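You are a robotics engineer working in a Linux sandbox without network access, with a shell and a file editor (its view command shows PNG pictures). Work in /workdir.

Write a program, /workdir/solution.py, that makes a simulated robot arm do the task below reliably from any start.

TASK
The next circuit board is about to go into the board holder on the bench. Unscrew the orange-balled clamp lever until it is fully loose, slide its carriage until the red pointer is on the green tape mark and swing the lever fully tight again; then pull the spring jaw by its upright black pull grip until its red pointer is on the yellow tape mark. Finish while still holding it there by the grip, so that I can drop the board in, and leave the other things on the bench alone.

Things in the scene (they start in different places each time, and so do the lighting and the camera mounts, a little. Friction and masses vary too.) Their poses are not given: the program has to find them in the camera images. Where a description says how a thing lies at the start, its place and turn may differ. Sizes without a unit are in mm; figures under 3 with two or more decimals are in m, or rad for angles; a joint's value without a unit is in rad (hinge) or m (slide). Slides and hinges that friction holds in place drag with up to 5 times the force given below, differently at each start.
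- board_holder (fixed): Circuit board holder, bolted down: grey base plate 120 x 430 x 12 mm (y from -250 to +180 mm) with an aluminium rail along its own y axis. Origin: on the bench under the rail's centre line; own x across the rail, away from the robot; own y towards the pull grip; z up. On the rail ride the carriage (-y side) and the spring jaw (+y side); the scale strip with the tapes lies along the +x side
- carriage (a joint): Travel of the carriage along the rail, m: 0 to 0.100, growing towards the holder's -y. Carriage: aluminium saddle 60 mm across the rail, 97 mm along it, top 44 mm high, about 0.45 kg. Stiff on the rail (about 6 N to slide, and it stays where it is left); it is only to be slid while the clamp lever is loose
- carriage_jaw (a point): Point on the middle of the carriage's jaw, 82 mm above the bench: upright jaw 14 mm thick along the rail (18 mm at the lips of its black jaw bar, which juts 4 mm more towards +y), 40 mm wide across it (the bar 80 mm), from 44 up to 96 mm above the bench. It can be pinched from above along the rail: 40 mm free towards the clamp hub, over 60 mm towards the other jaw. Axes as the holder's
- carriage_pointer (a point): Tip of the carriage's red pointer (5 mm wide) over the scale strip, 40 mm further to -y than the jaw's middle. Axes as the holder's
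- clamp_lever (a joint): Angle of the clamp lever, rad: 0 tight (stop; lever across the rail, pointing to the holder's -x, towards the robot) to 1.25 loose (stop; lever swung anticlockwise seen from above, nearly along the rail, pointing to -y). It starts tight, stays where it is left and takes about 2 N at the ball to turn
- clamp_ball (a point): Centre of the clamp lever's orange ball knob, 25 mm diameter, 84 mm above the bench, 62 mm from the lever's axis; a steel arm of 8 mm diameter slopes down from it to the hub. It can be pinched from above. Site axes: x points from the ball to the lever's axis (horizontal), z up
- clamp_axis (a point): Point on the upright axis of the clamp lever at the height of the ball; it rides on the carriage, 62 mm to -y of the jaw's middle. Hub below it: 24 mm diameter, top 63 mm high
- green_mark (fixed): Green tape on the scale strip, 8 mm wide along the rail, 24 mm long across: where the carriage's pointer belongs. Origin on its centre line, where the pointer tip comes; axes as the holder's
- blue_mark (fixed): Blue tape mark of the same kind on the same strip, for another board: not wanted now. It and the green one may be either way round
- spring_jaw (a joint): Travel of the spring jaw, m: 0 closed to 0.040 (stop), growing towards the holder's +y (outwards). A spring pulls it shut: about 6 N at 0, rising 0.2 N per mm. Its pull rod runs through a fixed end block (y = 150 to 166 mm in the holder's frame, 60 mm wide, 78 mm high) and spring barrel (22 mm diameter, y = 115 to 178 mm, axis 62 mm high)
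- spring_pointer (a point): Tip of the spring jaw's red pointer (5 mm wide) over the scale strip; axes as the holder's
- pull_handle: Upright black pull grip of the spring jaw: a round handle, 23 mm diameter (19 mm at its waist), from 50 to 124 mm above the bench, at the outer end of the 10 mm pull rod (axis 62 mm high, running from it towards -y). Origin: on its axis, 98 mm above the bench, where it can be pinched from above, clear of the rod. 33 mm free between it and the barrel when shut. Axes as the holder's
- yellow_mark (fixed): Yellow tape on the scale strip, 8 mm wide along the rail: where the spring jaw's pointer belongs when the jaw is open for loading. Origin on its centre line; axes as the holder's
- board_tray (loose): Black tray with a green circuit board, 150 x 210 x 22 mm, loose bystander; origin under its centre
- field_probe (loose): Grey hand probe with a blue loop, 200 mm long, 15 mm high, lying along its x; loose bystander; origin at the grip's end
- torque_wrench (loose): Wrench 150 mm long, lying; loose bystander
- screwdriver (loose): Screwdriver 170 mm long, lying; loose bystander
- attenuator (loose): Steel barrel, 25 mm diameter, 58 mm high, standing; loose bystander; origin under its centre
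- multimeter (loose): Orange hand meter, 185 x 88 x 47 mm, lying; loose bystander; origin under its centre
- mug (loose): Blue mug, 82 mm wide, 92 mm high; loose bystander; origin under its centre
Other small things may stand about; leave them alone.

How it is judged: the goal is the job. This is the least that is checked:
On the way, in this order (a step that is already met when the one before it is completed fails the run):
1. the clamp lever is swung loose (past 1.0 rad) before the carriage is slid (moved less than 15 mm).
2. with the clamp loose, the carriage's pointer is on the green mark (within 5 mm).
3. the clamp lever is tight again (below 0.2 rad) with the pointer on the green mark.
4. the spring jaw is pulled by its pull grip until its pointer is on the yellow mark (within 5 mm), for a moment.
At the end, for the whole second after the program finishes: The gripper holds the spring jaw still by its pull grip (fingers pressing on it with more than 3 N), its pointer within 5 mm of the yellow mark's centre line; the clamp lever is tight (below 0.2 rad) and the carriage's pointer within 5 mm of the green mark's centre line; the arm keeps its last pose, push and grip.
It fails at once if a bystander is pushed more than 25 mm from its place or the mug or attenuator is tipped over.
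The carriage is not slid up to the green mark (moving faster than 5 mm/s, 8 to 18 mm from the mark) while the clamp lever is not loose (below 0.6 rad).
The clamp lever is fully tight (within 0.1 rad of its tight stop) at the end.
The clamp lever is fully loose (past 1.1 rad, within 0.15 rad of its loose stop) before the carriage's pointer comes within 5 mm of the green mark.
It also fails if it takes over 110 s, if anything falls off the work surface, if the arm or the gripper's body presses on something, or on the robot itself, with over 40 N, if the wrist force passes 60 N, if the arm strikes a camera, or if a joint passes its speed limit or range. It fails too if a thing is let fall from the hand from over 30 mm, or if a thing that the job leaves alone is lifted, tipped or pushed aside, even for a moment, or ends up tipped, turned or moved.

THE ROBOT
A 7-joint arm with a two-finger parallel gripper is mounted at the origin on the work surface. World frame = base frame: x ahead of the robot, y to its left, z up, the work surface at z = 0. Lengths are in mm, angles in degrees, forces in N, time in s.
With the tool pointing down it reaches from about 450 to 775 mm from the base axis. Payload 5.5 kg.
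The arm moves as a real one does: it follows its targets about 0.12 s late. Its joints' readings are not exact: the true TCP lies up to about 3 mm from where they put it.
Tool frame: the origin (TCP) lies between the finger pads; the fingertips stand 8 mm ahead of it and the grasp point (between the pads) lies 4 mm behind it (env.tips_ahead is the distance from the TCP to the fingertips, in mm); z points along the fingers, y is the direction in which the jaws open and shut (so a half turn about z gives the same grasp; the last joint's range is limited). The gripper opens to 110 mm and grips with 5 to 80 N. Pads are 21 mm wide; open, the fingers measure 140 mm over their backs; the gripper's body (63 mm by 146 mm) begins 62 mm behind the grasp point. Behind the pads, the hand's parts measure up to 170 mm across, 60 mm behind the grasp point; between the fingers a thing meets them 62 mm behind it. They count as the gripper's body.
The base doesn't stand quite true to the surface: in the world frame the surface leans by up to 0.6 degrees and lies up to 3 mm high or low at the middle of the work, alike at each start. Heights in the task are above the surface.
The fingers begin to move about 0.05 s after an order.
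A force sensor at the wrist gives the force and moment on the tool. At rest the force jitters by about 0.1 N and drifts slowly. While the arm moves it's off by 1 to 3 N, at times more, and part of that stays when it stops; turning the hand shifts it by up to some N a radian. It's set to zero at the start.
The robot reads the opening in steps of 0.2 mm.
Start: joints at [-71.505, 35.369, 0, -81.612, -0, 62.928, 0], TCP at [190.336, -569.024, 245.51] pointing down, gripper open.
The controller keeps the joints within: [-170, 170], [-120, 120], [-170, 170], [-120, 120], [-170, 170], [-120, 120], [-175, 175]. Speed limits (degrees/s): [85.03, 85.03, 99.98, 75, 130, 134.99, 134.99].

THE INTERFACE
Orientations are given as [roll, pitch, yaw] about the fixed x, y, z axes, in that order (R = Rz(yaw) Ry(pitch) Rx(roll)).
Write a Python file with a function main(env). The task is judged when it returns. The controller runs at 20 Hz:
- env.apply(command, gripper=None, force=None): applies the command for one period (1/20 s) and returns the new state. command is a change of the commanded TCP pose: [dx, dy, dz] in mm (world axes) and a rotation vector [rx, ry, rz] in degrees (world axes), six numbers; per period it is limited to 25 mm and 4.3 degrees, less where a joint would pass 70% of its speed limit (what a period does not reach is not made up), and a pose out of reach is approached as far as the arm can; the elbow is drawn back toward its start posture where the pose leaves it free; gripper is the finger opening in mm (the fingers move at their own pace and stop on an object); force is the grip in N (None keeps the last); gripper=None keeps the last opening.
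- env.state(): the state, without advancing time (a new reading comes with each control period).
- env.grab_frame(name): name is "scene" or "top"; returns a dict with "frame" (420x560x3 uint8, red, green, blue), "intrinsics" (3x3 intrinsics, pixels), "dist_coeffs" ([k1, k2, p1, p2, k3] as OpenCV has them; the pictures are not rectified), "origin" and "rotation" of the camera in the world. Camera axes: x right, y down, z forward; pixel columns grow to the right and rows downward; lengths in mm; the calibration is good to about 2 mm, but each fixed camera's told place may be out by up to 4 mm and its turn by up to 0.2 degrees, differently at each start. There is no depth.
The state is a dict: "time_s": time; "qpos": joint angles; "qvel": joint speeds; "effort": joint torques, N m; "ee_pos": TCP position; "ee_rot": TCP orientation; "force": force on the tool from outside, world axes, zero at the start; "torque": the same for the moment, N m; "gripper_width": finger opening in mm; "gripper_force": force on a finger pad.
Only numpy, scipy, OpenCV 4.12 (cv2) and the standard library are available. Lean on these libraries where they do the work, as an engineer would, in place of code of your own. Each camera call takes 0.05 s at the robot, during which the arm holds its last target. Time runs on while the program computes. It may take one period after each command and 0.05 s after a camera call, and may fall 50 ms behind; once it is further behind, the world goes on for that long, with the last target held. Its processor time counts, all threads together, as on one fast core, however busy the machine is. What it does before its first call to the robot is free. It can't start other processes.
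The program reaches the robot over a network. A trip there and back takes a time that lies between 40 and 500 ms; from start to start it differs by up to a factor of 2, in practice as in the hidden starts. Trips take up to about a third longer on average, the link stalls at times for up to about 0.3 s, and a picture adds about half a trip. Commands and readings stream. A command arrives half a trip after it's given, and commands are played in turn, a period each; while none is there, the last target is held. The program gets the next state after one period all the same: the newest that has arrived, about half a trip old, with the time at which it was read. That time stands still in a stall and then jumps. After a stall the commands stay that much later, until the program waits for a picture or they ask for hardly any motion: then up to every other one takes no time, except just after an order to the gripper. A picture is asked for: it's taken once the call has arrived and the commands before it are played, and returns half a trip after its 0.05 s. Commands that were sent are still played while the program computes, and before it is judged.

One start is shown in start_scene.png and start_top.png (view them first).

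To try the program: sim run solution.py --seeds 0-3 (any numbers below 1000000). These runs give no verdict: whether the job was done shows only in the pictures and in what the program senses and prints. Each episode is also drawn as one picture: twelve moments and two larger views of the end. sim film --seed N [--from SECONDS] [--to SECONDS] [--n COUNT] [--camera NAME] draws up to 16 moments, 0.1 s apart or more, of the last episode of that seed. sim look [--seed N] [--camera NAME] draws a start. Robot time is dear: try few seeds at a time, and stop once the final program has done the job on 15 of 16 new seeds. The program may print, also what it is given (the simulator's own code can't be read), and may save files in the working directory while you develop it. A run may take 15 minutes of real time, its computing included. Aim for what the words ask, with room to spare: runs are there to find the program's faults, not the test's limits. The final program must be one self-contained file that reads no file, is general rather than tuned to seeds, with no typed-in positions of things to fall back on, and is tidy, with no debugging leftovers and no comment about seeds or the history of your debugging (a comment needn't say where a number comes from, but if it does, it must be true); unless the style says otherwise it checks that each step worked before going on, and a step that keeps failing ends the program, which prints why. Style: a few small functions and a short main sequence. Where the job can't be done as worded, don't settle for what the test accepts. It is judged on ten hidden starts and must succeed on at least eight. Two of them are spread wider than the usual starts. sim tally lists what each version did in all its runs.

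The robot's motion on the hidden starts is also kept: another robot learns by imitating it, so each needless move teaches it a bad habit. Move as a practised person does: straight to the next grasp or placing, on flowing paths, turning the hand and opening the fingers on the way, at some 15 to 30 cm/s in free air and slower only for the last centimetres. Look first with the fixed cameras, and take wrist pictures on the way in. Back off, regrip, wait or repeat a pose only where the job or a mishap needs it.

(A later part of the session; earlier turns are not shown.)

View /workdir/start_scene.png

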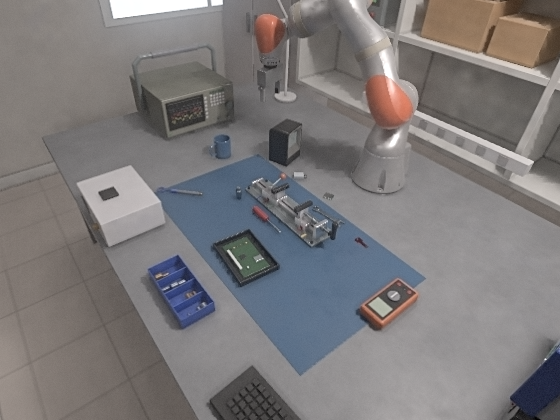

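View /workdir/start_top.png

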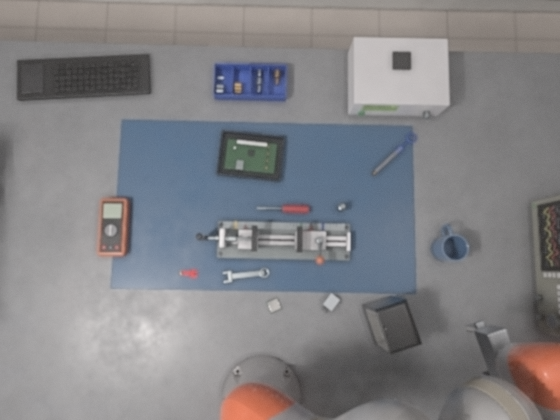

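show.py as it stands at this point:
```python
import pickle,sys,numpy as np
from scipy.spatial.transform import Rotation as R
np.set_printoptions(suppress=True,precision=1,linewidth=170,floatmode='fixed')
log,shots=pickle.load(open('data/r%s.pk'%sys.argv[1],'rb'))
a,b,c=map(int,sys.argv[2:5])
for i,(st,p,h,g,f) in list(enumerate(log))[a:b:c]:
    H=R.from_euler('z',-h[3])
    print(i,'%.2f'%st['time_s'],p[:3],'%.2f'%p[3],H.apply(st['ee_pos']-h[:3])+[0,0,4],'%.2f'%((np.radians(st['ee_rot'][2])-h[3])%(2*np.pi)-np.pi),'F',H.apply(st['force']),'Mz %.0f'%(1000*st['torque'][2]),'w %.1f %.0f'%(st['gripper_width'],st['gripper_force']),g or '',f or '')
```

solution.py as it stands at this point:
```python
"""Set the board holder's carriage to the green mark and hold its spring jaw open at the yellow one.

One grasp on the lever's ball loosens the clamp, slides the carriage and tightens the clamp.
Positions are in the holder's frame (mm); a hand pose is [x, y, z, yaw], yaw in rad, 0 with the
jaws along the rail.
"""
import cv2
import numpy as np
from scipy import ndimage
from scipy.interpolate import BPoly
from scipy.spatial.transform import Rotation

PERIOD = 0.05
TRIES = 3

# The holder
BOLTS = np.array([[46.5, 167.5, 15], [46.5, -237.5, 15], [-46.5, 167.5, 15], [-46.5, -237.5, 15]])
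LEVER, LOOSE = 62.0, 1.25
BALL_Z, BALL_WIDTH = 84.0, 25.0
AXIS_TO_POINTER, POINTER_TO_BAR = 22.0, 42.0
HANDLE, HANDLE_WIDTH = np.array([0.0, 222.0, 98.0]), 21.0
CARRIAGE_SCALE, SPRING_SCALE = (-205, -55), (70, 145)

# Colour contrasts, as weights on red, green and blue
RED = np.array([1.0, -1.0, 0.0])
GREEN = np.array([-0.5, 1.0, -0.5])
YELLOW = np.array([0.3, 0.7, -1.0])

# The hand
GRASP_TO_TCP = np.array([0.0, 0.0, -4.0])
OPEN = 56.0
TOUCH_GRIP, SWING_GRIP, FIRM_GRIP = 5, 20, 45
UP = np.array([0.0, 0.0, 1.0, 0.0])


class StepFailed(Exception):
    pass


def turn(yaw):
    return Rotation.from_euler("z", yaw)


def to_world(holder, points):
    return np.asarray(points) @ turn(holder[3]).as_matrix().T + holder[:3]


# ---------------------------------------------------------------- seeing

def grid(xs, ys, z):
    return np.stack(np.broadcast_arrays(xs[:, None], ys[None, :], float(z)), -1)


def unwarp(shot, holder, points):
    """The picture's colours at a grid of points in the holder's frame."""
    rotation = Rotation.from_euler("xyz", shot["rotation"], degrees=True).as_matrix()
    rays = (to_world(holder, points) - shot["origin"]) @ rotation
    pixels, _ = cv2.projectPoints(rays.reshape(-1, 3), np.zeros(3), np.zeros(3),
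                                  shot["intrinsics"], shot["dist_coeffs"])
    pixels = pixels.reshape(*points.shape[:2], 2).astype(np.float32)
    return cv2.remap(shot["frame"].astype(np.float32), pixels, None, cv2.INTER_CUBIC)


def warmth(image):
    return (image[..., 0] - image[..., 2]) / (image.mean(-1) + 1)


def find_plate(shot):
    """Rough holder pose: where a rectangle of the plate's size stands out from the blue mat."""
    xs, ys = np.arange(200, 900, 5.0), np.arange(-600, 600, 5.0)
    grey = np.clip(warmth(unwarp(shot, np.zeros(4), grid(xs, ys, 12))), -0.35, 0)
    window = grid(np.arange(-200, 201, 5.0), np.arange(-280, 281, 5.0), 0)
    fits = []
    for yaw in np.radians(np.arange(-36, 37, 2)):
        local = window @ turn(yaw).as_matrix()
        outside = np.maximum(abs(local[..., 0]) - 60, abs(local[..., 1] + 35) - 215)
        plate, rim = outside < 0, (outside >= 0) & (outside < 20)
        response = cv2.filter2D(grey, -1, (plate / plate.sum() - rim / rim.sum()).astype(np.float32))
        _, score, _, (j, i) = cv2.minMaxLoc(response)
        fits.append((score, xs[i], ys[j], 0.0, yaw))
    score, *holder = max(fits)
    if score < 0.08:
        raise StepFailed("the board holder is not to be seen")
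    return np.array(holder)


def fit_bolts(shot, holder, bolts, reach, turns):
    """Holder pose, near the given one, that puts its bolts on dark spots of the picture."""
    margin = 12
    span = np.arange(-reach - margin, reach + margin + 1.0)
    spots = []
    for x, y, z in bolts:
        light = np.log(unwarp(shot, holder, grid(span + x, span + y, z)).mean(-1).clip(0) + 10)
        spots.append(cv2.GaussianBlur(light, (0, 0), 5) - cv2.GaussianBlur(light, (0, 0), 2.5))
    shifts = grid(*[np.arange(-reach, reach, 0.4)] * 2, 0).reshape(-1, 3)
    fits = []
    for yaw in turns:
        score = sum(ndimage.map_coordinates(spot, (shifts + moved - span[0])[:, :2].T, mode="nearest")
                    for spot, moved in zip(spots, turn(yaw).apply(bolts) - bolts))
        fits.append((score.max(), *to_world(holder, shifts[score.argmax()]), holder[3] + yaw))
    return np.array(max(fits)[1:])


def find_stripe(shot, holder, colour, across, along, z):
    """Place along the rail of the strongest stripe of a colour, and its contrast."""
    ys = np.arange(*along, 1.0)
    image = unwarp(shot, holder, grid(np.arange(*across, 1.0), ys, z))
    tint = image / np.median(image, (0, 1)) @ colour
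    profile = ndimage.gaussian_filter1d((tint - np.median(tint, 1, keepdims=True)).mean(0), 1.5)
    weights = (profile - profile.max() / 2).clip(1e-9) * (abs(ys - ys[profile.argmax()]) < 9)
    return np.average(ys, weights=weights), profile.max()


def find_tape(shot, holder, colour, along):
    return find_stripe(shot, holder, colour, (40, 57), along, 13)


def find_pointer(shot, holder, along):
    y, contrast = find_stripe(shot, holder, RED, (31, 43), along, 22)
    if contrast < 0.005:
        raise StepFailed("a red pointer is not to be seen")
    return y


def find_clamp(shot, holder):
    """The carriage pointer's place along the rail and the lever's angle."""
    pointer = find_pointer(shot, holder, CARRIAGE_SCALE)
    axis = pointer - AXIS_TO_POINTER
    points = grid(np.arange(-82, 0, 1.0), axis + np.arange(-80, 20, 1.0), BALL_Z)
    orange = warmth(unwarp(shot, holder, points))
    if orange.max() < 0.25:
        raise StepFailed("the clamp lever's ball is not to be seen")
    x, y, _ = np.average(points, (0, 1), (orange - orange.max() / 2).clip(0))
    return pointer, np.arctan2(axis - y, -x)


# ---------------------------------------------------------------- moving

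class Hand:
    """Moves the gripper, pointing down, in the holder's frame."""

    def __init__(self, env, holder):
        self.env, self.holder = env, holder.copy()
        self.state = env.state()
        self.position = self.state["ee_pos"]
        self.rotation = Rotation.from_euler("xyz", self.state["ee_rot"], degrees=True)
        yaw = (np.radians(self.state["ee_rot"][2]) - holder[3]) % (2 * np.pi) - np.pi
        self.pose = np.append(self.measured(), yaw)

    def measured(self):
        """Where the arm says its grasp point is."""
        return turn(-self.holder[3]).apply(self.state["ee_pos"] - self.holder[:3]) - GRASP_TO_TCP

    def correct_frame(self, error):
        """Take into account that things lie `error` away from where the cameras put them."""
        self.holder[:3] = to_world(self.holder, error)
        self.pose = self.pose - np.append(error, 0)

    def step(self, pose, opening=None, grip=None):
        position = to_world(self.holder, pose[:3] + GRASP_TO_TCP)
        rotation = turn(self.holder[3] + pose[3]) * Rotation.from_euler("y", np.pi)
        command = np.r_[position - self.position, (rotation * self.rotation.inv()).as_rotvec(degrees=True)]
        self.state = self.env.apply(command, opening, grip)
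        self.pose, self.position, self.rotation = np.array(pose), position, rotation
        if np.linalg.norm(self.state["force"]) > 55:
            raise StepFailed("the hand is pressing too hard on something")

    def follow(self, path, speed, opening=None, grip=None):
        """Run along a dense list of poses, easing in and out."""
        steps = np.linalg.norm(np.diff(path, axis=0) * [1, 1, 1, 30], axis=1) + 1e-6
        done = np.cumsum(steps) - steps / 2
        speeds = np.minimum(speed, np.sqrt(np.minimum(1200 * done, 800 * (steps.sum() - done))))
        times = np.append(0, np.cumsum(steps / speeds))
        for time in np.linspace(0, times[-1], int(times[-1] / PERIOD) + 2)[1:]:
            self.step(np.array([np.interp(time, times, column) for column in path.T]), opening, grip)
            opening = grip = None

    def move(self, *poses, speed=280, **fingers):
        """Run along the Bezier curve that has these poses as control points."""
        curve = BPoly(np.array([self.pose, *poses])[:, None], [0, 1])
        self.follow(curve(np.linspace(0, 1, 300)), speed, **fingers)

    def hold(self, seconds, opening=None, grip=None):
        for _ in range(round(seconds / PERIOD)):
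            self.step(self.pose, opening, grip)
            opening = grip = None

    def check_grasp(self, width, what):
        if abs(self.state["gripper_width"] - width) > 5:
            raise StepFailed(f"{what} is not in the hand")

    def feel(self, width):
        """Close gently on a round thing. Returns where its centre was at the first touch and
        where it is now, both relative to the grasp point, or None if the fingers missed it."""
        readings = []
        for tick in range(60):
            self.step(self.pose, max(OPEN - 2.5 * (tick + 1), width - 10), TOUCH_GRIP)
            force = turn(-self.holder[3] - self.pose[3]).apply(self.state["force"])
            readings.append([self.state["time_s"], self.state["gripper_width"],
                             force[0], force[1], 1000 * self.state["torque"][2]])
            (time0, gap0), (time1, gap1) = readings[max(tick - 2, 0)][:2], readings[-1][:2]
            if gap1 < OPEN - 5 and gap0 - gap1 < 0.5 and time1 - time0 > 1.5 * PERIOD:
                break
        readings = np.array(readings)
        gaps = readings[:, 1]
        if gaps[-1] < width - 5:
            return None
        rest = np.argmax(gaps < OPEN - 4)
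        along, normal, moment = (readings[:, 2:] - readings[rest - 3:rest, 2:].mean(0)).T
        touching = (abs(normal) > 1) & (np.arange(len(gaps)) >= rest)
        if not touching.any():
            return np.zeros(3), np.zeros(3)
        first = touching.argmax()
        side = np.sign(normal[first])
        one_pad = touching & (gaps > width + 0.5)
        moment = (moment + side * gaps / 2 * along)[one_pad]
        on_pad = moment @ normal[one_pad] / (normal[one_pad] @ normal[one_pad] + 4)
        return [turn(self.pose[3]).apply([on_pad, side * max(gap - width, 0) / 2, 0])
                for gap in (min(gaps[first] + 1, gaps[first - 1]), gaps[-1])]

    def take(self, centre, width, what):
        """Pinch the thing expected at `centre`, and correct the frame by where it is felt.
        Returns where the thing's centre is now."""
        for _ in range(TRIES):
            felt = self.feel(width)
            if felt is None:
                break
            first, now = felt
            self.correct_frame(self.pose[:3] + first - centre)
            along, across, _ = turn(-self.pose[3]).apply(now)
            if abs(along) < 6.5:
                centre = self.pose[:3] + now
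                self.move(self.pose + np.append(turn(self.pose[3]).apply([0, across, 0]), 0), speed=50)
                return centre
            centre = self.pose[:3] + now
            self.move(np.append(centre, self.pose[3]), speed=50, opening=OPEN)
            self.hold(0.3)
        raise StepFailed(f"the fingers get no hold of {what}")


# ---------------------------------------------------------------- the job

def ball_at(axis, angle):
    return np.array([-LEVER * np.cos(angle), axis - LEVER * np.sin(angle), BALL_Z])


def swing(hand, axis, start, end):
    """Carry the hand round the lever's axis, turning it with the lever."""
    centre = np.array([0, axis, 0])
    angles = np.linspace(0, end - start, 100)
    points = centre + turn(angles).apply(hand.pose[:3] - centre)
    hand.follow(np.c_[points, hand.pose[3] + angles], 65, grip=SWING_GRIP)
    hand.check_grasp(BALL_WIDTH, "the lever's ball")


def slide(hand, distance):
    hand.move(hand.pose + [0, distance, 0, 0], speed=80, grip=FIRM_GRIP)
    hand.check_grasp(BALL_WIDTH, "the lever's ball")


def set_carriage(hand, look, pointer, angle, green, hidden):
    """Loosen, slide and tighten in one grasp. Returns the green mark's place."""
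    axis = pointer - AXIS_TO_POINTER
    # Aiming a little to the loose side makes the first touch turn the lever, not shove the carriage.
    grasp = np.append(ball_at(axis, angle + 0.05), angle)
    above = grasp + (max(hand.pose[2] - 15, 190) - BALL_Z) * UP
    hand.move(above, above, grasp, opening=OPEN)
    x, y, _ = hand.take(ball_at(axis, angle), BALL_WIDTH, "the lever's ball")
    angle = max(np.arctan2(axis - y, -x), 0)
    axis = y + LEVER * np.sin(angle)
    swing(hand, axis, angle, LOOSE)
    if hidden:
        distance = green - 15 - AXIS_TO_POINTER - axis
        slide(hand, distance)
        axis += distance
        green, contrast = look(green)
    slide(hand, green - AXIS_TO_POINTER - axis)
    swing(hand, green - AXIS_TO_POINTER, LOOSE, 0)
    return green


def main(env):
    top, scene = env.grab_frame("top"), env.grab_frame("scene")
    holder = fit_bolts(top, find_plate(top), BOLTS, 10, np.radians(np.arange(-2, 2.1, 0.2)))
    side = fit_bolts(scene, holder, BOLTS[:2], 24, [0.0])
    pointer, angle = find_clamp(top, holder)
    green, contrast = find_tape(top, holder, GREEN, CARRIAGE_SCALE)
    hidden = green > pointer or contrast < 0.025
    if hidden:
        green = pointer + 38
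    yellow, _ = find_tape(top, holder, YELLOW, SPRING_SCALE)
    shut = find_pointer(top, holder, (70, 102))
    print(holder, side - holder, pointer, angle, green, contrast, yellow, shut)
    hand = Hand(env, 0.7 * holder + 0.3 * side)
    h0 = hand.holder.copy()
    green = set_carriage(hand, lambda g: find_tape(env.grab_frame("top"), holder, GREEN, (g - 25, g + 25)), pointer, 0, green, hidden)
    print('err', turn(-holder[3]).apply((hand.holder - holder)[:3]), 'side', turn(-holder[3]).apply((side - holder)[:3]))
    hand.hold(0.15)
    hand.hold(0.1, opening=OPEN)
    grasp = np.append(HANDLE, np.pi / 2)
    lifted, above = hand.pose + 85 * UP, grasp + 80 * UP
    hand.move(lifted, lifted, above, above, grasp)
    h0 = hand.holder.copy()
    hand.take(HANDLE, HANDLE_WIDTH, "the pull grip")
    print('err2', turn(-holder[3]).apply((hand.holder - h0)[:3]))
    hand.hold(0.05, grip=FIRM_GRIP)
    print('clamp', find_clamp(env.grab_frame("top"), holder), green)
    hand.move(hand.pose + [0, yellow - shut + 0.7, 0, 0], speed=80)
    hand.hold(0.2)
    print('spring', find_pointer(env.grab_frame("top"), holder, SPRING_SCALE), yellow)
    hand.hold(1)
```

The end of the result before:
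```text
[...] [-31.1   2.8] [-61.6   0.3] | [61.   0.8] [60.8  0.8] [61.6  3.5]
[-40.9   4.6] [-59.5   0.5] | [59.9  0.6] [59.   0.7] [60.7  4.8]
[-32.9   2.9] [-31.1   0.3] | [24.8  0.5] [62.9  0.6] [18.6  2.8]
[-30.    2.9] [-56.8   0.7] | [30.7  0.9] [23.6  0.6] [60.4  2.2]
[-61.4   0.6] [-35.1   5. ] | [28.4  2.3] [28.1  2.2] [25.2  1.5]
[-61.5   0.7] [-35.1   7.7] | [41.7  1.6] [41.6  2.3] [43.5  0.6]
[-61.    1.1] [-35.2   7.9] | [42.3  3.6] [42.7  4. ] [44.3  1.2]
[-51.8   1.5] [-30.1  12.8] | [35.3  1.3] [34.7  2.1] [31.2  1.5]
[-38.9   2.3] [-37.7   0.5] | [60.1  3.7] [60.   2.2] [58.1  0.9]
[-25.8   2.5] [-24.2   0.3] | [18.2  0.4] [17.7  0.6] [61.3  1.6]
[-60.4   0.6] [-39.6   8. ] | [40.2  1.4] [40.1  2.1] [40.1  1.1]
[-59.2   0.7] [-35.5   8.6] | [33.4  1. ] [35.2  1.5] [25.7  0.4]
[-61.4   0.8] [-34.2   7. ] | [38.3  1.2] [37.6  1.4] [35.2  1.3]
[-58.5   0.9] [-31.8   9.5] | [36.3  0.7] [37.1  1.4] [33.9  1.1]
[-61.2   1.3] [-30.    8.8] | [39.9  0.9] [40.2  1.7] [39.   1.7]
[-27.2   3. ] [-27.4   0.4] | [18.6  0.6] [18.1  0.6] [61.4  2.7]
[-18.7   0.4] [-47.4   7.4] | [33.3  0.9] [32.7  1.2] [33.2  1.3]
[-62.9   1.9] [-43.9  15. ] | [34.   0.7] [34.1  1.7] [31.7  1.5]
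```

```bash
cd /workdir; cat > edit.py <<'E'
s=open('solution.py').read()
head=s[:s.index('def find_stripe')]
head=head.replace('''a hand pose is [x, y, z, yaw], yaw in rad, 0 with the
jaws along the rail.''','''a hand pose is [x, y, z, yaw, lean] of the grasp point,
with yaw (rad) 0 when the jaws close along the rail, and lean (rad) about the jaws' direction.''')
a=head.index('AXIS_TO_POINTER');b=head.index('class StepFailed')
head=head[:a]+'''AXIS_TO_POINTER = 22.0
HANDLE, HANDLE_WIDTH = np.array([0.0, 222.0, 98.0]), 22.0
CARRIAGE_SCALE, SPRING_SCALE = (-200, -60), (80, 140)

# Colour contrasts, as weights on red, green and blue
RED = np.array([1.0, -1.0, 0.0])
GREEN = np.array([-0.5, 1.0, -0.5])
BLUE = np.array([-0.5, -0.5, 1.0])
YELLOW = np.array([0.3, 0.7, -1.0])

# The robot
GRASP_TO_TCP = np.array([0.0, 0.0, 4.0])
WRIST_TO_GRASP, NEAREST_WRIST = 270.0, 425.0
OPEN = 56.0
TOUCH_GRIP, LIGHT_GRIP, FIRM_GRIP = 5, 20, 45
ALONG, UP, YAW = np.eye(5)[1:4]


'''+head[b:]
head=head.replace("84.0, 25.0","84.0, 24.6")
open('solution.py','w').write(head+'''def find_stripe(shot, holder, colour, along, across=(40, 57), z=13):
    """Place of the strongest stripe of a colour on a stretch of the scale, and its contrast."""
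    ys = np.arange(along[0] - 20, along[1] + 20, 1.0)
    image = unwarp(shot, holder, grid(np.arange(*across, 1.0), ys, z))
    tint = image / np.median(image, (0, 1)) @ colour
    profile = ndimage.gaussian_filter1d((tint - np.median(tint, 1, keepdims=True)).mean(0), 1.5)
    peak = 20 + profile[20:-20].argmax()
    weights = (profile - profile[peak] / 2).clip(1e-9) * (abs(ys - ys[peak]) < 9)
    return np.average(ys, weights=weights), profile[peak]


def find_pointer(shot, holder, along):
    """Place of a red pointer, or None if something (such as the orange arm) covers it."""
    y, contrast = find_stripe(shot, holder, RED, along, (31, 43), 22)
    return y if 0.012 < contrast < 0.15 else None


def find_clamp(shot, holder):
    """The carriage pointer's place along the rail and the lever's angle."""
    pointer = find_pointer(shot, holder, CARRIAGE_SCALE)
    if pointer is None:
        raise StepFailed("the carriage's pointer is not to be seen")
    axis = pointer - AXIS_TO_POINTER
    points = grid(np.arange(-82, 0, 1.0), axis + np.arange(-80, 20, 1.0), BALL_Z)
    orange = warmth(unwarp(shot, holder, points))
    if orange.max() < 0.25:
        raise StepFailed("the clamp lever's ball is not to be seen")
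    x, y, _ = np.average(points, (0, 1), (orange - orange.max() / 2).clip(0))
    return pointer, np.arctan2(axis - y, -x)


def find_green(shot, holder, pointer):
    """The green mark's place, and whether it is in plain view: on the pointer's +y side the
    jaw's bar covers all but its outer end."""
    clear_side = (pointer - 58, pointer - 14)
    y, contrast = find_stripe(shot, holder, GREEN, clear_side)
    if contrast > min(find_stripe(shot, holder, BLUE, clear_side)[1], 0.025):
        return y, True
    return find_stripe(shot, holder, GREEN, (pointer + 22, pointer + 54), (50, 60))[0], False


# ---------------------------------------------------------------- moving

class Hand:
    """Moves the gripper in the holder's frame."""

    def __init__(self, env, holder):
        self.env, self.holder = env, holder.copy()
        self.state = env.state()
        self.position = self.state["ee_pos"]
        self.rotation = Rotation.from_euler("xyz", self.state["ee_rot"], degrees=True)
        self.give = 0.0
        self.pose = np.r_[self.measured(), 0.0]

    def measured(self):
        """The grasp point's place and the yaw, as the arm last reported them."""
        point = self.state["ee_pos"] - self.rotation.apply(GRASP_TO_TCP)
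        yaw = (np.radians(self.state["ee_rot"][2]) - self.holder[3]) % (2 * np.pi) - np.pi
        return np.r_[turn(-self.holder[3]).apply(point - self.holder[:3]), yaw]

    def load(self):
        """Force along the pads and square to them (N), and moment about the hand's axis (N mm)."""
        to_tool = Rotation.from_euler("xyz", self.state["ee_rot"], degrees=True).inv()
        force, torque = to_tool.apply([self.state["force"], self.state["torque"]])
        return np.array([-force[0], force[1], -1000 * torque[2]])

    def step(self, pose, opening=None, grip=None):
        """One control period. While gripping, the hand gives way to vertical force."""
        gripping = self.state["gripper_force"] > 2 * TOUCH_GRIP
        self.give += 0.004 * self.state["force"][2] if gripping else -0.1 * self.give
        rotation = Rotation.from_euler("yz", [np.pi + pose[4], self.holder[3] + pose[3]])
        position = to_world(self.holder, pose[:3]) + rotation.apply(GRASP_TO_TCP) + [0, 0, self.give]
        spin = (rotation * self.rotation.inv()).as_rotvec(degrees=True)
        self.state = self.env.apply(np.r_[position - self.position, spin], opening, grip)
        self.pose, self.position, self.rotation = pose, position, rotation
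        if np.linalg.norm(self.state["force"]) > 55:
            raise StepFailed("the hand is pressing too hard on something")

    def follow(self, path, speed, opening=None, grip=None):
        """Run along a dense list of poses, easing in and out."""
        steps = np.linalg.norm(np.diff(path, axis=0) * [1, 1, 1, 30, 30], axis=1) + 1e-6
        done = np.cumsum(steps) - steps / 2
        speeds = np.minimum(speed, np.sqrt(np.minimum(1200 * done, 800 * (steps.sum() - done))))
        times = np.r_[0, np.cumsum(steps / speeds)]
        for time in np.linspace(0, times[-1], int(times[-1] / PERIOD) + 2)[1:]:
            self.step(np.array([np.interp(time, times, column) for column in path.T]), opening, grip)
            opening = grip = None

    def move(self, *poses, speed=280, **fingers):
        """Run along the Bezier curve that has these poses as control points."""
        curve = BPoly(np.array([self.pose, *poses])[:, None], [0, 1])
        self.follow(curve(np.linspace(0, 1, 300)), speed, **fingers)

    def hold(self, seconds, opening=None):
        for tick in range(round(seconds / PERIOD)):
            self.step(self.pose, None if tick else opening)

    def reach(self, grasp):
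        """Open, rise clear of the holder and come down on a grasp, in one curve."""
        height = max(self.pose[2] - 15, 180)
        lifted, above = (pose + max(height - pose[2], 0) * UP for pose in (self.pose, grasp))
        self.move(lifted, lifted, above, above, grasp, opening=OPEN)

    def check_grasp(self, width, what):
        if abs(self.state["gripper_width"] - width) > 4:
            raise StepFailed(f"{what} slipped out of the hand")


def close_gently(hand, width):
    """Close until the fingers stop. Returns the openings and the wrist loads on the way."""
    times, gaps, loads = [], [], []
    for tick in range(80):
        hand.step(hand.pose, max(OPEN - 2.5 * (tick + 1), width - 10), TOUCH_GRIP)
        if hand.state["gripper_width"] < OPEN - 2 and hand.state["time_s"] not in times:
            times.append(hand.state["time_s"])
            gaps.append(hand.state["gripper_width"])
            loads.append(hand.load())
            stopped = len(gaps) > 4 and gaps[-4] - gaps[-1] < 1 and hand.state["gripper_force"] > 1
            if stopped or gaps[-1] < width - 4:
                break
    return np.array(gaps), np.array(loads)


def feel(hand, width, what):
    """Close on a round thing and tell from the touch where its centre is: returns its offset
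    along the pads, and its offset square to them at the first touch and now."""
    gaps, loads = close_gently(hand, width)
    if len(gaps) < 5 or gaps[-1] < width - 4:
        raise StepFailed(f"the fingers missed {what}")
    touching = (abs(loads[:, 1] - loads[0, 1]) > 1.2) | (gaps < width + 0.3)
    first = max(touching.argmax(), 1)
    drag, push, moment = (loads[first:] - loads[:first].mean(0)).T
    side = np.sign(push[0])
    on_pad = (moment + side * gaps[first:] / 2 * drag) @ push / (push @ push + 6)
    at_first = side * max((gaps[first - 1] + gaps[first]) / 2 - width, 0) / 2
    bent = turn(-hand.pose[3]).apply(hand.measured()[:3] - hand.pose[:3])[1]
    return on_pad, at_first, side * max(gaps[-1] - width, 0) / 2 + bent


def pinch(hand, centre, width, what):
    """Pinch the thing that the cameras put at `centre`, shifting the hand's frame by their error
    as felt. Returns where the thing's centre is now."""
    for _ in range(TRIES):
        on_pad, at_first, now = feel(hand, width, what)
        along_pads, square = np.pad(turn(hand.pose[3]).as_matrix().T[:2], ((0, 0), (0, 2)))
        error = (hand.pose + on_pad * along_pads + at_first * square)[:3] - centre
        hand.holder[:3] = to_world(hand.holder, error)
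        hand.pose = hand.pose - np.r_[error, 0, 0]
        centred = hand.pose + on_pad * along_pads + now * square
        print("felt", on_pad, at_first, now)
        if abs(on_pad) < 6.5:
            hand.move(hand.pose + now * square, speed=50)
            return centred[:3]
        hand.move(centred, speed=50, opening=OPEN)
        hand.hold(0.3)
        centre = centred[:3]
    raise StepFailed(f"the fingers get no hold of {what}")


# ---------------------------------------------------------------- the job

def ball_at(axis, angle):
    return np.array([-LEVER * np.cos(angle), axis - LEVER * np.sin(angle), BALL_Z])


def swung(pose, axis, angles):
    """A hand pose carried round the lever's axis by each of the angles."""
    centre = np.array([0, axis, 0])
    points = centre + turn(angles).apply(pose[:3] - centre)
    return np.c_[points, pose[3] + np.array(angles), np.full(len(angles), pose[4])]


def grasp_ball(hand, axis, angle, goal_axis):
    """Take the lever's ball. Returns the lever's axis and angle after the touch."""
    nearest = min(np.hypot(*to_world(hand.holder, ball_at(y, 0))[:2]) for y in (axis, goal_axis))
    lean = np.arcsin(max(NEAREST_WRIST - nearest, 0) / WRIST_TO_GRASP)
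    # Aiming a little to the loose side makes the first touch turn the lever, not shove the carriage.
    hand.reach(np.r_[ball_at(axis, angle + 0.06), angle, lean])
    x, y, _ = pinch(hand, ball_at(axis, angle), BALL_WIDTH, "the lever's ball")
    angle = max(np.arctan2(axis - y, -x), 0)
    return y + LEVER * np.sin(angle), angle


def loosen(hand, axis, angle):
    """Swing the lever round until its loose stop is felt."""
    hand.follow(swung(hand.pose, axis, np.linspace(0, LOOSE - 0.01 - angle, 100)), 65, grip=LIGHT_GRIP)
    start, running = hand.pose, hand.load()[1]
    for extra in np.minimum(np.arange(1, 26) * 0.006, 0.11):
        hand.step(swung(start, axis, [extra])[0])
        hand.check_grasp(BALL_WIDTH, "the lever's ball")
        if hand.load()[1] > running + 6:
            print("stop", hand.measured()[3] + angle, extra)
            hand.move(swung(start, axis, [hand.measured()[3] - start[3]])[0], speed=50)
            return
    raise StepFailed("the lever's loose stop is not to be felt")


def slide(hand, distance):
    hand.move(hand.pose + distance * ALONG, speed=80, grip=FIRM_GRIP)
    hand.check_grasp(BALL_WIDTH, "the lever's ball")


def slide_to_green(hand, holder, pointer, green, in_view):
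    """Slide the loose carriage onto the mark, checked from above. If the mark's place is only
    roughly known, look from a little short of it, where nothing covers it. Returns its place."""
    stop = green if in_view else green - 15
    slide(hand, stop - pointer)
    hand.hold(0.1)
    shot = hand.env.grab_frame("top")
    pointer = find_pointer(shot, holder, (stop - 10, stop + 10))
    print("look", stop, pointer, green)
    if pointer is None:
        pointer = stop
    elif not in_view:
        green, c = find_stripe(shot, holder, GREEN, (pointer + 4, pointer + 32))
        print("green", green, c)
    if abs(green - pointer) > 1.5:
        slide(hand, green - pointer)
    return green


def tighten(hand, axis, tight):
    """Swing the lever back to the hand pose `tight`. The firm grip turns it by the ball itself,
    so that it does not push the carriage along; a little extra twist seats it on its stop."""
    path = swung(tight, axis, np.linspace(LOOSE, 0, 100))
    path += np.linspace(hand.pose - path[0], -0.04 * YAW, 100)
    hand.follow(path, 65)
    hand.hold(0.15)
    hand.check_grasp(BALL_WIDTH, "the lever's ball")


def set_carriage(hand, holder, pointer, angle, green, in_view):
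    """Loosen, slide and tighten in one grasp. Returns the green mark's place."""
    axis, angle = grasp_ball(hand, pointer - AXIS_TO_POINTER, angle, green - AXIS_TO_POINTER)
    tight = swung(hand.pose, axis, [-angle])[0]
    loosen(hand, axis, angle)
    green = slide_to_green(hand, holder, axis + AXIS_TO_POINTER, green, in_view)
    travel = green - AXIS_TO_POINTER - axis
    tighten(hand, axis + travel, tight + travel * ALONG)
    return green


def pull_jaw(hand, holder, pointer, yellow):
    """Pull the spring jaw until the camera sees its pointer on the yellow mark."""
    for _ in range(TRIES):
        hand.move(hand.pose + (yellow - pointer + 0.6) * ALONG, speed=80, grip=FIRM_GRIP)
        hand.hold(0.15)
        pointer = find_pointer(hand.env.grab_frame("top"), holder, (SPRING_SCALE[0], yellow + 10))
        print("spring", pointer, yellow)
        hand.check_grasp(HANDLE_WIDTH, "the pull grip")
        if pointer is None:
            print("The arm hides the spring jaw's pointer; holding it at the measured travel.")
            return
        if abs(pointer - yellow) < 3:
            return
    raise StepFailed("the spring jaw's pointer does not come to the yellow mark")


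def do_job(env):
    top, scene = env.grab_frame("top"), env.grab_frame("scene")
    holder = fit_bolts(top, find_plate(top), BOLTS, 10, np.radians(np.arange(-2, 2.1, 0.2)))
    # Readings of the scale use the top camera's own fit; the hand aims by both cameras.
    side = fit_bolts(scene, holder, BOLTS[:2], 24, [0.0])
    hand = Hand(env, 0.7 * holder + 0.3 * side)
    pointer, angle = find_clamp(top, holder)[0], 0.0
    green, in_view = find_green(top, holder, pointer)
    yellow, contrast = find_stripe(top, holder, YELLOW, SPRING_SCALE)
    shut = find_pointer(top, holder, (SPRING_SCALE[0], yellow - 12))
    if contrast < 0.03 or shut is None:
        raise StepFailed("the yellow mark or the spring jaw's pointer is not to be seen")
    print("plan", holder, pointer, green, in_view, shut, yellow)

    for _ in range(TRIES):
        green, in_view = set_carriage(hand, holder, pointer, angle, green, in_view), True
        print('err', turn(-holder[3]).apply((hand.holder - holder)[:3]), 'side', turn(-holder[3]).apply((side - holder)[:3]))
        hand.reach(np.r_[HANDLE, np.pi / 2, 0])
        pinch(hand, HANDLE, HANDLE_WIDTH, "the pull grip")
        pointer, angle = find_clamp(env.grab_frame("top"), holder)
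        print("clamp", pointer - green, angle)
        if abs(pointer - green) < 3.5 and angle < 0.07:
            return pull_jaw(hand, holder, shut, yellow)
    raise StepFailed("the carriage does not end up clamped on the green mark")


def main(env):
    try:
        do_job(env)
    except StepFailed as why:
        print(f"Stopped: {why}.")
''')
E
python3 edit.py; sed -i 's/^import pickle as _p/import pickle as _p\n_pr=print\ndef print(*a): _pr(*[round(float(x),2) if isinstance(x,float) else x for x in a])/' wrap.txt
cat > go.sh <<'E'
cat solution.py wrap.txt > dev.py; sim run dev.py --seeds $1 | sed 's/(forces smoothed.*limit)//' | grep -v -e printed: -e drawn
E
sh go.sh 1-2
```

```text
seed 1: ran (16.06 s, 0.12 s of it while the program computed)
  peaks : {'wrist_N': 22.35, 'joint_speed': 0.44}
    plan [466.2  113.21   0.     0.23] -128.44 -173.21 True 88.55 113.42
    felt 2.04 -1.01 -0.59
    stop 1.28 0.07
    look -173.21 -170.91 -173.21
    err [ 5.03 -7.01  0.  ] side [ 9.6 -7.6  0. ]
    felt 3.12 -1.28 -0.58
    clamp -0.26 -0.0
    spring 111.04 113.42
    id 359805
seed 2: ran (14.91 s, 0.1 s of it while the program computed)
  peaks : {'wrist_N': 34.25, 'joint_speed': 0.37}
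    plan [580.23 -41.39   0.    -0.16] -132.6 -164.87 True 89.9 115.39
    felt 2.86 0.47 0.08
    stop 1.23 0.03
    look -164.87 -166.77 -164.87
    err [ 2.13 -0.13  0.  ] side [-2.8 10.4  0. ]
    felt 0.11 4.55 4.48
    clamp -1.52 -0.0
    spring 113.89 115.39
    id 369304
2 run
```

```bash
cd /workdir; python3 show.py 369304 58 135 1; python3 show.py 359805 108 135 1
```

```text
58 3.51 [ -61.9 -158.3   84.0] 0.00 [ -62.0 -158.3   84.3] 0.00 F [-0.0  0.9  0.1] Mz 8 w 51.5 0 41.0 5
59 3.56 [ -61.9 -158.3   84.0] 0.00 [ -61.9 -158.3   84.1] -0.00 F [-0.1  0.6 -0.1] Mz -3 w 49.1 0 38.5 5
60 3.61 [ -61.9 -158.3   84.0] 0.00 [ -61.9 -158.3   84.0] 0.00 F [-0.3  0.7  0.3] Mz 2 w 46.7 0 36.0 5
61 3.66 [ -61.9 -158.3   84.0] 0.00 [ -61.9 -158.3   84.0] 0.00 F [-0.1  0.9  0.1] Mz -3 w 44.3 0 33.5 5
62 3.71 [ -61.9 -158.3   84.0] 0.00 [ -61.9 -158.3   84.0] -0.00 F [-0.3  1.0  0.3] Mz -4 w 41.6 0 31.0 5
63 3.76 [ -61.9 -158.3   84.0] 0.00 [ -61.9 -158.3   84.0] -0.00 F [-0.3  0.8  0.1] Mz 3 w 39.2 0 28.5 5
64 3.81 [ -61.9 -158.3   84.0] 0.00 [ -61.9 -158.3   84.0] -0.00 F [-0.1  0.9  0.1] Mz -7 w 36.8 0 26.0 5
65 3.86 [ -61.9 -158.3   84.0] 0.00 [ -61.9 -158.3   84.0] -0.00 F [-0.0  0.6  0.2] Mz -2 w 34.1 0 23.5 5
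66 3.91 [ -61.9 -158.3   84.0] 0.00 [ -61.9 -158.3   84.0] -0.00 F [-0.0  0.6  0.1] Mz -2 w 31.7 0 21.0 5
67 3.96 [ -61.9 -158.3   84.0] 0.00 [ -61.9 -158.3   84.0] -0.00 F [-0.1  0.7  0.1] Mz 15 w 29.3 0 18.5 5
68 4.01 [ -61.9 -158.3   84.0] 0.00 [ -61.9 -158.3   84.0] 0.00 F [0.2 0.8 0.3] Mz 4 w 26.6 0 16.0 5
69 4.06 [ -61.9 -158.3   84.0] 0.00 [ -61.9 -158.3   84.0] -0.00 F [0.0 3.7 0.2] Mz 7 w 24.4 6 14.600000000000001 5
70 4.11 [ -61.9 -158.3   84.0] 0.00 [ -61.9 -158.2   84.0] 0.00 F [-0.2  2.1  0.4] Mz 17 w 24.4 5 14.600000000000001 5
71 4.16 [ -61.9 -158.3   84.0] 0.00 [ -61.9 -158.2   84.0] 0.00 F [-0.4  2.0  0.6] Mz 14 w 24.4 5 14.600000000000001 5
72 4.21 [ -61.9 -158.3   84.0] 0.00 [ -61.9 -158.2   84.0] 0.00 F [-0.2  2.0  0.5] Mz 7 w 24.4 5 14.600000000000001 5
73 4.26 [ -64.9 -155.1   84.0] 0.00 [ -64.9 -155.0   84.0] 0.00 F [-0.1  1.7  0.4] Mz 12 w 24.4 5  
74 4.31 [ -64.9 -155.0   84.0] 0.00 [ -64.9 -155.0   84.0] 0.00 F [-0.2  1.9  0.3] Mz 9 w 24.4 5  20
75 4.36 [ -64.8 -156.2   84.0] 0.02 [ -64.9 -155.0   84.0] 0.00 F [-0.1  1.8  0.4] Mz 7 w 24.4 5  
76 4.41 [ -64.7 -158.5   84.0] 0.05 [ -64.9 -155.0   84.0] 0.00 F [-0.1  2.2  0.5] Mz 3 w 24.0 20  
77 4.46 [ -64.5 -161.3   84.0] 0.10 [ -64.9 -155.0   84.0] 0.00 F [-0.4  3.0  0.4] Mz -32 w 24.0 20  
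78 4.51 [ -64.1 -164.2   84.0] 0.14 [ -64.9 -155.4   84.0] 0.01 F [-1.5  4.3  1.1] Mz -101 w 24.0 20  
79 4.56 [ -63.7 -167.0   84.0] 0.19 [ -64.8 -156.7   84.0] 0.03 F [-1.2  4.2  1.0] Mz -109 w 24.0 20  
80 4.61 [ -63.1 -169.8   84.0] 0.23 [ -64.7 -158.8   84.0] 0.07 F [-1.7  3.4  2.3] Mz -69 w 24.0 20  
81 4.66 [ -62.3 -172.6   84.0] 0.27 [ -64.5 -161.4   84.0] 0.10 F [-2.4  4.8  2.9] Mz -18 w 24.0 20  
82 4.71 [ -61.5 -175.3   84.0] 0.32 [ -64.2 -164.1   84.0] 0.15 F [-2.6  4.6  3.6] Mz 25 w 24.0 20  
83 4.76 [ -60.5 -178.0   84.0] 0.36 [ -63.7 -166.8   84.0] 0.19 F [-2.7  5.9  3.5] Mz 74 w 24.0 20  
84 4.81 [ -59.4 -180.6   84.0] 0.41 [ -63.1 -169.5   84.0] 0.23 F [-2.9  7.2  3.1] Mz 97 w 24.0 20  
85 4.86 [ -58.2 -183.2   84.0] 0.45 [ -62.4 -172.3   84.0] 0.28 F [-2.9  6.8  3.2] Mz 138 w 24.0 20  
86 4.91 [ -56.9 -185.8   84.0] 0.50 [ -61.5 -174.9   84.0] 0.32 F [-3.9  6.8  3.5] Mz 182 w 24.0 20  
87 4.96 [ -55.5 -188.2   84.0] 0.54 [ -60.6 -177.6   84.0] 0.36 F [-4.5  7.4  3.4] Mz 204 w 24.0 20  
88 5.01 [ -53.9 -190.7   84.0] 0.58 [ -59.5 -180.2   84.0] 0.41 F [-3.9  7.5  3.2] Mz 230 w 24.0 20  
89 5.06 [ -52.3 -193.0   84.0] 0.63 [ -58.3 -182.8   84.0] 0.45 F [-4.4  8.5  3.7] Mz 253 w 24.0 20  
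90 5.11 [ -50.5 -195.3   84.0] 0.67 [ -56.9 -185.3   84.0] 0.50 F [-3.9  8.3  3.4] Mz 290 w 24.0 20  
91 5.16 [ -48.7 -197.5   84.0] 0.72 [ -55.5 -187.7   84.1] 0.54 F [-4.9  9.3  4.4] Mz 310 w 24.0 20  
92 5.21 [ -46.8 -199.6   84.0] 0.76 [ -54.0 -190.0   84.1] 0.59 F [-4.5  9.0  3.4] Mz 300 w 24.0 20  
93 5.26 [ -44.7 -201.6   84.0] 0.80 [ -52.3 -192.4   84.1] 0.63 F [-4.2  9.9  4.4] Mz 289 w 24.0 20  
94 5.31 [ -42.6 -203.5   84.0] 0.85 [ -50.6 -194.6   84.1] 0.67 F [-4.6 11.1  2.7] Mz 326 w 24.0 20  
95 5.36 [ -40.4 -205.3   84.0] 0.89 [ -48.7 -196.8   84.1] 0.72 F [-4.3 11.1  3.2] Mz 333 w 24.0 20  
96 5.41 [ -38.1 -207.1   84.0] 0.94 [ -46.8 -198.9   84.1] 0.76 F [-4.9 11.9  3.1] Mz 313 w 24.0 20  
97 5.46 [ -35.8 -208.7   84.0] 0.98 [ -44.8 -200.9   84.1] 0.81 F [-4.3 10.5  2.9] Mz 292 w 24.0 20  
98 5.51 [ -33.4 -210.2   84.0] 1.02 [ -42.6 -202.8   84.1] 0.85 F [-6.0 10.9  3.6] Mz 317 w 24.0 20  
99 5.56 [ -30.9 -211.6   84.0] 1.07 [ -40.5 -204.6   84.1] 0.89 F [-5.7 11.3  3.8] Mz 287 w 24.0 20  
100 5.61 [ -28.3 -212.9   84.0] 1.11 [ -38.2 -206.3   84.1] 0.94 F [-5.7 11.4  4.2] Mz 297 w 24.0 20  
101 5.66 [ -25.7 -214.1   84.0] 1.16 [ -35.9 -207.9   84.2] 0.98 F [-5.5 10.6  3.4] Mz 289 w 24.0 20  
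102 5.70 [ -23.4 -215.1   84.0] 1.20 [ -33.9 -209.2   84.2] 1.02 F [-5.4 11.1  4.4] Mz 287 w 24.0 20  
103 5.76 [ -21.9 -215.7   84.0] 1.22 [ -31.0 -210.9   84.2] 1.07 F [-5.2 10.4  4.8] Mz 274 w 24.0 20  
104 5.81 [ -21.1 -215.9   84.0] 1.23 [ -28.5 -212.1   84.2] 1.12 F [-6.3 11.1  4.1] Mz 293 w 24.0 20  
105 5.86 [ -20.7 -216.1   84.0] 1.24 [ -26.1 -213.3   84.2] 1.16 F [-6.4  9.7  4.8] Mz 286 w 24.0 20  
106 5.91 [ -20.3 -216.2   84.0] 1.25 [ -24.1 -214.1   84.2] 1.19 F [-6.1 10.1  5.3] Mz 300 w 24.0 20  
107 5.96 [ -20.0 -216.3   84.0] 1.25 [ -22.7 -214.6   84.2] 1.21 F [-11.0  11.6   6.1] Mz 163 w 24.0 20  
108 6.01 [ -19.6 -216.4   84.0] 1.26 [ -22.4 -215.1   84.1] 1.23 F [-19.1  10.9  10.9] Mz -132 w 24.2 20  
109 6.06 [ -19.2 -216.5   84.0] 1.26 [ -22.2 -215.4   84.1] 1.24 F [-23.3  10.7  13.5] Mz -247 w 24.2 20  
110 6.11 [ -19.9 -216.3   84.0] 1.25 [ -22.1 -215.5   84.0] 1.24 F [-26.3  11.1  14.0] Mz -221 w 24.2 20  
111 6.16 [ -21.1 -215.9   84.0] 1.23 [ -21.9 -215.7   84.0] 1.25 F [-29.3  11.2  15.4] Mz -175 w 24.2 20  
112 6.21 [ -21.5 -215.8   84.0] 1.23 [ -21.8 -215.8   84.0] 1.26 F [-31.0  10.8  16.4] Mz -146 w 24.2 20  45
113 6.26 [ -21.5 -216.6   84.0] 1.23 [ -21.9 -215.8   84.0] 1.26 F [-27.8   9.4  15.4] Mz -117 w 24.2 20  
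114 6.31 [ -21.5 -218.7   84.0] 1.23 [ -22.2 -215.7   84.1] 1.25 F [-24.2   8.0  11.7] Mz 92 w 23.7 45  
115 6.36 [ -21.5 -222.1   84.0] 1.23 [ -22.4 -215.7   84.2] 1.24 F [-18.0   6.8   6.2] Mz 382 w 23.7 45  
116 6.41 [ -21.5 -225.8   84.0] 1.23 [ -22.5 -215.8   84.2] 1.23 F [-15.1  11.9   2.2] Mz 490 w 23.7 45  
117 6.46 [ -21.5 -229.5   84.0] 1.23 [ -22.6 -216.7   84.2] 1.23 F [-14.4  12.9   1.6] Mz 562 w 23.7 45  
118 6.51 [ -21.5 -233.2   84.0] 1.23 [ -22.6 -218.8   84.3] 1.23 F [-14.2  12.1   0.6] Mz 587 w 23.7 45  
119 6.56 [ -21.5 -236.9   84.0] 1.23 [ -22.6 -221.8   84.3] 1.23 F [-13.3  12.0  -0.6] Mz 596 w 23.7 45  
120 6.61 [ -21.5 -240.6   84.0] 1.23 [ -22.6 -225.2   84.3] 1.23 F [-13.7  11.4  -1.4] Mz 596 w 23.7 45  
121 6.66 [ -21.5 -243.8   84.0] 1.23 [ -22.6 -228.8   84.3] 1.23 F [-13.8  11.1  -1.1] Mz 608 w 23.7 45  
122 6.71 [ -21.5 -246.1   84.0] 1.23 [ -22.6 -232.5   84.3] 1.23 F [-12.7  11.9  -1.3] Mz 608 w 23.7 45  
123 6.76 [ -21.5 -247.5   84.0] 1.23 [ -22.6 -236.2   84.4] 1.23 F [-12.7  11.5  -0.7] Mz 617 w 23.7 45  
124 6.81 [ -21.5 -248.1   84.0] 1.23 [ -22.6 -239.6   84.4] 1.23 F [-12.5  11.1   0.3] Mz 621 w 23.7 45  
125 6.86 [ -21.5 -248.1   84.0] 1.23 [ -22.6 -242.5   84.4] 1.23 F [-13.0  10.7   0.3] Mz 629 w 23.7 45  
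126 7.17 [ -21.5 -248.1   84.0] 1.23 [ -22.6 -247.2   84.4] 1.23 F [-12.8  11.2  -0.2] Mz 617 w 23.7 45  45
127 7.22 [ -21.5 -247.5   84.0] 1.23 [ -22.5 -247.1   84.4] 1.23 F [-12.9  11.1  -0.1] Mz 623 w 23.7 45  
128 7.28 [ -21.5 -246.5   84.0] 1.23 [ -22.5 -247.2   84.4] 1.23 F [-12.6  10.8   0.3] Mz 627 w 23.7 45  
129 7.33 [ -21.5 -246.2   84.0] 1.23 [ -22.6 -247.2   84.4] 1.23 F [-12.7  10.4  -0.0] Mz 626 w 23.7 45  
130 7.38 [ -22.6 -245.8   84.0] 1.21 [ -22.6 -247.1   84.4] 1.23 F [-13.2   5.9   0.6] Mz 647 w 23.7 45  
131 7.42 [ -24.9 -245.0   84.0] 1.17 [ -22.6 -246.9   84.4] 1.23 F [-13.4  -0.4   0.5] Mz 644 w 23.7 45  
132 7.47 [ -27.6 -243.9   84.0] 1.12 [ -22.6 -246.8   84.5] 1.23 F [-11.9  -4.8  -0.3] Mz 703 w 23.7 45  
133 7.52 [ -30.3 -242.7   84.0] 1.08 [ -23.0 -246.6   84.5] 1.22 F [-11.1  -5.7  -1.3] Mz 731 w 23.7 45  
134 7.58 [ -32.9 -241.4   84.0] 1.03 [ -24.5 -246.0   84.5] 1.19 F [-11.0  -6.4  -1.2] Mz 726 w 23.7 45  
108 6.08 [ -23.3 -209.7   84.0] 1.20 [ -35.1 -204.3   84.4] 1.00 F [-7.1 -2.8  6.1] Mz -414 w 24.0 20  
109 6.12 [ -21.6 -210.3   84.0] 1.23 [ -32.5 -205.9   84.4] 1.04 F [-7.0 -2.3  4.9] Mz -421 w 24.0 20  
110 6.17 [ -20.8 -210.6   84.0] 1.24 [ -30.4 -207.1   84.4] 1.08 F [-7.0 -3.5  4.8] Mz -419 w 24.0 20  
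111 6.22 [ -20.4 -210.7   84.0] 1.25 [ -27.4 -208.6   84.5] 1.14 F [-6.7 -2.9  4.9] Mz -391 w 24.0 20  
112 6.28 [ -20.1 -210.8   84.0] 1.25 [ -25.0 -209.7   84.5] 1.17 F [-6.4 -3.9  4.6] Mz -381 w 24.0 20  
113 6.32 [ -19.7 -211.0   84.0] 1.26 [ -23.5 -210.3   84.5] 1.20 F [-6.3 -3.5  3.2] Mz -360 w 24.0 20  
114 6.37 [ -19.3 -211.1   84.0] 1.26 [ -22.2 -210.9   84.5] 1.22 F [-6.2 -3.5  2.8] Mz -358 w 24.0 20  
115 6.42 [ -19.0 -211.2   84.0] 1.27 [ -21.4 -211.2   84.5] 1.24 F [-5.9 -3.6  2.9] Mz -365 w 24.0 20  
116 6.47 [ -18.6 -211.3   84.0] 1.28 [ -20.7 -211.4   84.6] 1.25 F [-5.4 -3.8  1.7] Mz -390 w 24.0 20  
117 6.52 [ -18.2 -211.4   84.0] 1.28 [ -20.4 -211.5   84.6] 1.25 F [-5.8 -4.1  1.4] Mz -381 w 24.0 20  
118 6.58 [ -17.9 -211.5   84.0] 1.29 [ -19.9 -211.7   84.6] 1.26 F [-5.8 -3.6  1.1] Mz -395 w 24.0 20  
119 6.62 [ -17.5 -211.6   84.0] 1.29 [ -19.5 -211.8   84.6] 1.27 F [-5.2 -3.8  0.5] Mz -412 w 24.0 20  
120 6.67 [ -17.1 -211.7   84.0] 1.30 [ -19.3 -211.8   84.6] 1.27 F [-8.7 -1.7  1.5] Mz -416 w 24.0 20  
121 6.72 [ -16.8 -211.8   84.0] 1.31 [ -19.2 -211.8   84.5] 1.28 F [-11.6  -0.3   3.3] Mz -370 w 24.0 20  
122 6.77 [ -16.4 -211.9   84.0] 1.31 [ -19.0 -211.8   84.5] 1.28 F [-13.9   1.5   4.2] Mz -341 w 24.0 20  
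123 6.83 [ -17.0 -211.8   84.0] 1.30 [ -18.9 -211.8   84.4] 1.29 F [-16.9   4.0   5.5] Mz -281 w 24.0 20  
124 6.87 [ -18.1 -211.5   84.0] 1.28 [ -18.7 -211.8   84.4] 1.30 F [-18.8   5.3   6.5] Mz -277 w 24.2 20  
125 6.92 [ -18.5 -211.3   84.0] 1.28 [ -18.6 -211.8   84.3] 1.30 F [-22.0   7.0   7.8] Mz -237 w 24.2 20  45
126 6.97 [ -18.5 -212.2   84.0] 1.28 [ -18.5 -211.8   84.3] 1.31 F [-22.2   6.8   9.4] Mz -214 w 24.2 20  
127 7.02 [ -18.5 -214.5   84.0] 1.28 [ -18.7 -211.7   84.3] 1.30 F [-18.7   5.2   8.2] Mz -160 w 24.2 20  
128 7.08 [ -18.5 -218.0   84.0] 1.28 [ -19.0 -211.7   84.4] 1.29 F [-13.7   3.4   4.6] Mz 99 w 23.7 45  
129 7.12 [ -18.5 -221.8   84.0] 1.28 [ -19.1 -211.7   84.5] 1.29 F [-11.3   5.6   0.8] Mz 272 w 23.7 45  
130 7.17 [ -18.5 -225.7   84.0] 1.28 [ -19.2 -212.0   84.5] 1.28 F [-9.0 16.2 -3.0] Mz 327 w 23.7 45  
131 7.22 [ -18.5 -229.5   84.0] 1.28 [ -19.2 -213.0   84.4] 1.28 F [-8.6 19.8 -1.9] Mz 355 w 23.7 45  
132 7.28 [ -18.5 -233.3   84.0] 1.28 [ -19.3 -216.1   84.4] 1.28 F [-9.1 18.0 -2.0] Mz 368 w 23.7 45  
133 7.33 [ -18.5 -237.1   84.0] 1.28 [ -19.3 -219.4   84.5] 1.28 F [-9.5 18.0 -1.6] Mz 375 w 23.7 45  
134 7.37 [ -18.5 -240.9   84.0] 1.28 [ -19.3 -222.4   84.5] 1.28 F [-9.7 18.0 -1.1] Mz 383 w 23.7 45
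```

```bash
cd /workdir; python3 - <<'E'
s=open('solution.py').read()
s=s.replace('''    on_pad = (moment + side * gaps[first:] / 2 * drag) @ push / (push @ push + 6)
''','''    # A weak push with both pads touching says nothing: the pads' friction twists the hand as much.
    push = push * ((gaps[first:] > width + 0.5) | (abs(push) > 5))
    on_pad = (moment + side * gaps[first:] / 2 * drag) @ push / (push @ push + 8)
''')
s=s.replace('''        if hand.load()[1] > running + 6:
''','''        pressing = hand.load()[1] - running
        if pressing > 6:
''').replace("[hand.measured()[3] - start[3]])[0], speed=50)","[hand.measured()[3] - start[3] - pressing / STOP_STIFFNESS])[0], speed=50)")
s=s.replace("OPEN = 56.0","STOP_STIFFNESS = 1000.0  # N per rad of the lever, with the hand pressing it on its stop\nOPEN = 56.0")
open('solution.py','w').write(s)
E
sh go.sh 4-9
```

```text
seed 4: ran (15.97 s, 0.08 s of it while the program computed)
  peaks : {'wrist_N': 31.96, 'joint_speed': 0.37}
    plan [ 632.69 -115.88    0.     -0.17] -136.12 -166.08 True 89.58 121.42
    felt 2.58 1.25 0.36
    stop 1.3 0.11
    look -166.08 -162.75 -166.08
    err [ 1.85 -4.15  0.  ] side [-2.8 -5.6  0. ]
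    felt 0.96 1.46 0.61
    clamp -0.84 0.01
    spring 120.35 121.42
    id 361937
seed 5: ran (15.92 s, 0.08 s of it while the program computed)
  peaks : {'wrist_N': 27.54, 'joint_speed': 0.39}
    plan [578.66 -41.91   0.    -0.07] -128.84 -94.19 False 89.53 120.86
    felt -0.73 3.67 0.27
    stop 1.29 0.1
    look -109.19 -111.41 -94.19
    green -93.53 0.07
    err [ 0.58 -1.37  0.  ] side [ 4.  -4.4  0. ]
    felt 1.78 -1.89 -0.96
    clamp 0.02 -0.0
    spring 120.34 120.86
    id 370569
seed 6: ran (14.94 s, 0.08 s of it while the program computed)
  peaks : {'wrist_N': 25.41, 'joint_speed': 0.37}
    plan [534.99 -45.4    0.    -0.03] -125.04 -92.41 False 89.67 119.55
    felt 0.76 1.74 0.56
    stop 1.26 0.05
    look -107.41 -110.99 -92.41
    green -89.92 0.04
    err [ 3.03 -1.14  0.  ] side [7.2 2.8 0. ]
    felt 2.16 0.62 0.46
    clamp 1.35 0.01
    spring 118.58 119.55
    id 398324
seed 7: ran (15.64 s, 0.07 s of it while the program computed)
  peaks : {'wrist_N': 23.8, 'joint_speed': 0.42}
    plan [521.44  51.75   0.    -0.1 ] -133.67 -166.52 True 90.07 116.44
    felt 2.21 2.46 0.48
    stop 1.27 0.06
    look -166.52 -164.41 -166.52
    err [0.28 0.06 0.  ] side [-6.8  4.4  0. ]
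    felt 0.0 -0.62 -0.14
    clamp -0.62 0.0
    spring 115.18 116.44
    id 359461
seed 8: ran (15.74 s, 0.07 s of it while the program computed)
  peaks : {'wrist_N': 40.72, 'joint_speed': 0.36}
    plan [518.48  37.21   0.     0.16] -132.01 -97.34 False 89.34 119.07
    felt 1.92 6.7 0.41
    stop 1.27 0.08
    look -112.34 -114.96 -97.34
    green -94.81 0.03
    err [4.55 3.82 0.  ] side [8.4 2.8 0. ]
    felt 0.51 -0.68 -0.34
    clamp 2.07 0.01
    spring 117.96 119.07
    id 390144
seed 9: ran (15.05 s, 0.07 s of it while the program computed)
  peaks : {'wrist_N': 24.2, 'joint_speed': 0.39}
    plan [598.54 -85.36   0.     0.15] -132.79 -89.51 False 89.77 121.39
    felt -2.97 -1.01 -0.41
    stop 1.27 0.06
    look -104.51 -108.05 -89.51
    green -88.53 0.05
    err [-3.46 -2.93  0.  ] side [-2.  6.  0.]
    felt 2.4 1.28 0.65
    clamp -1.14 0.0
    spring 120.71 121.39
    id 368745
6 run
```

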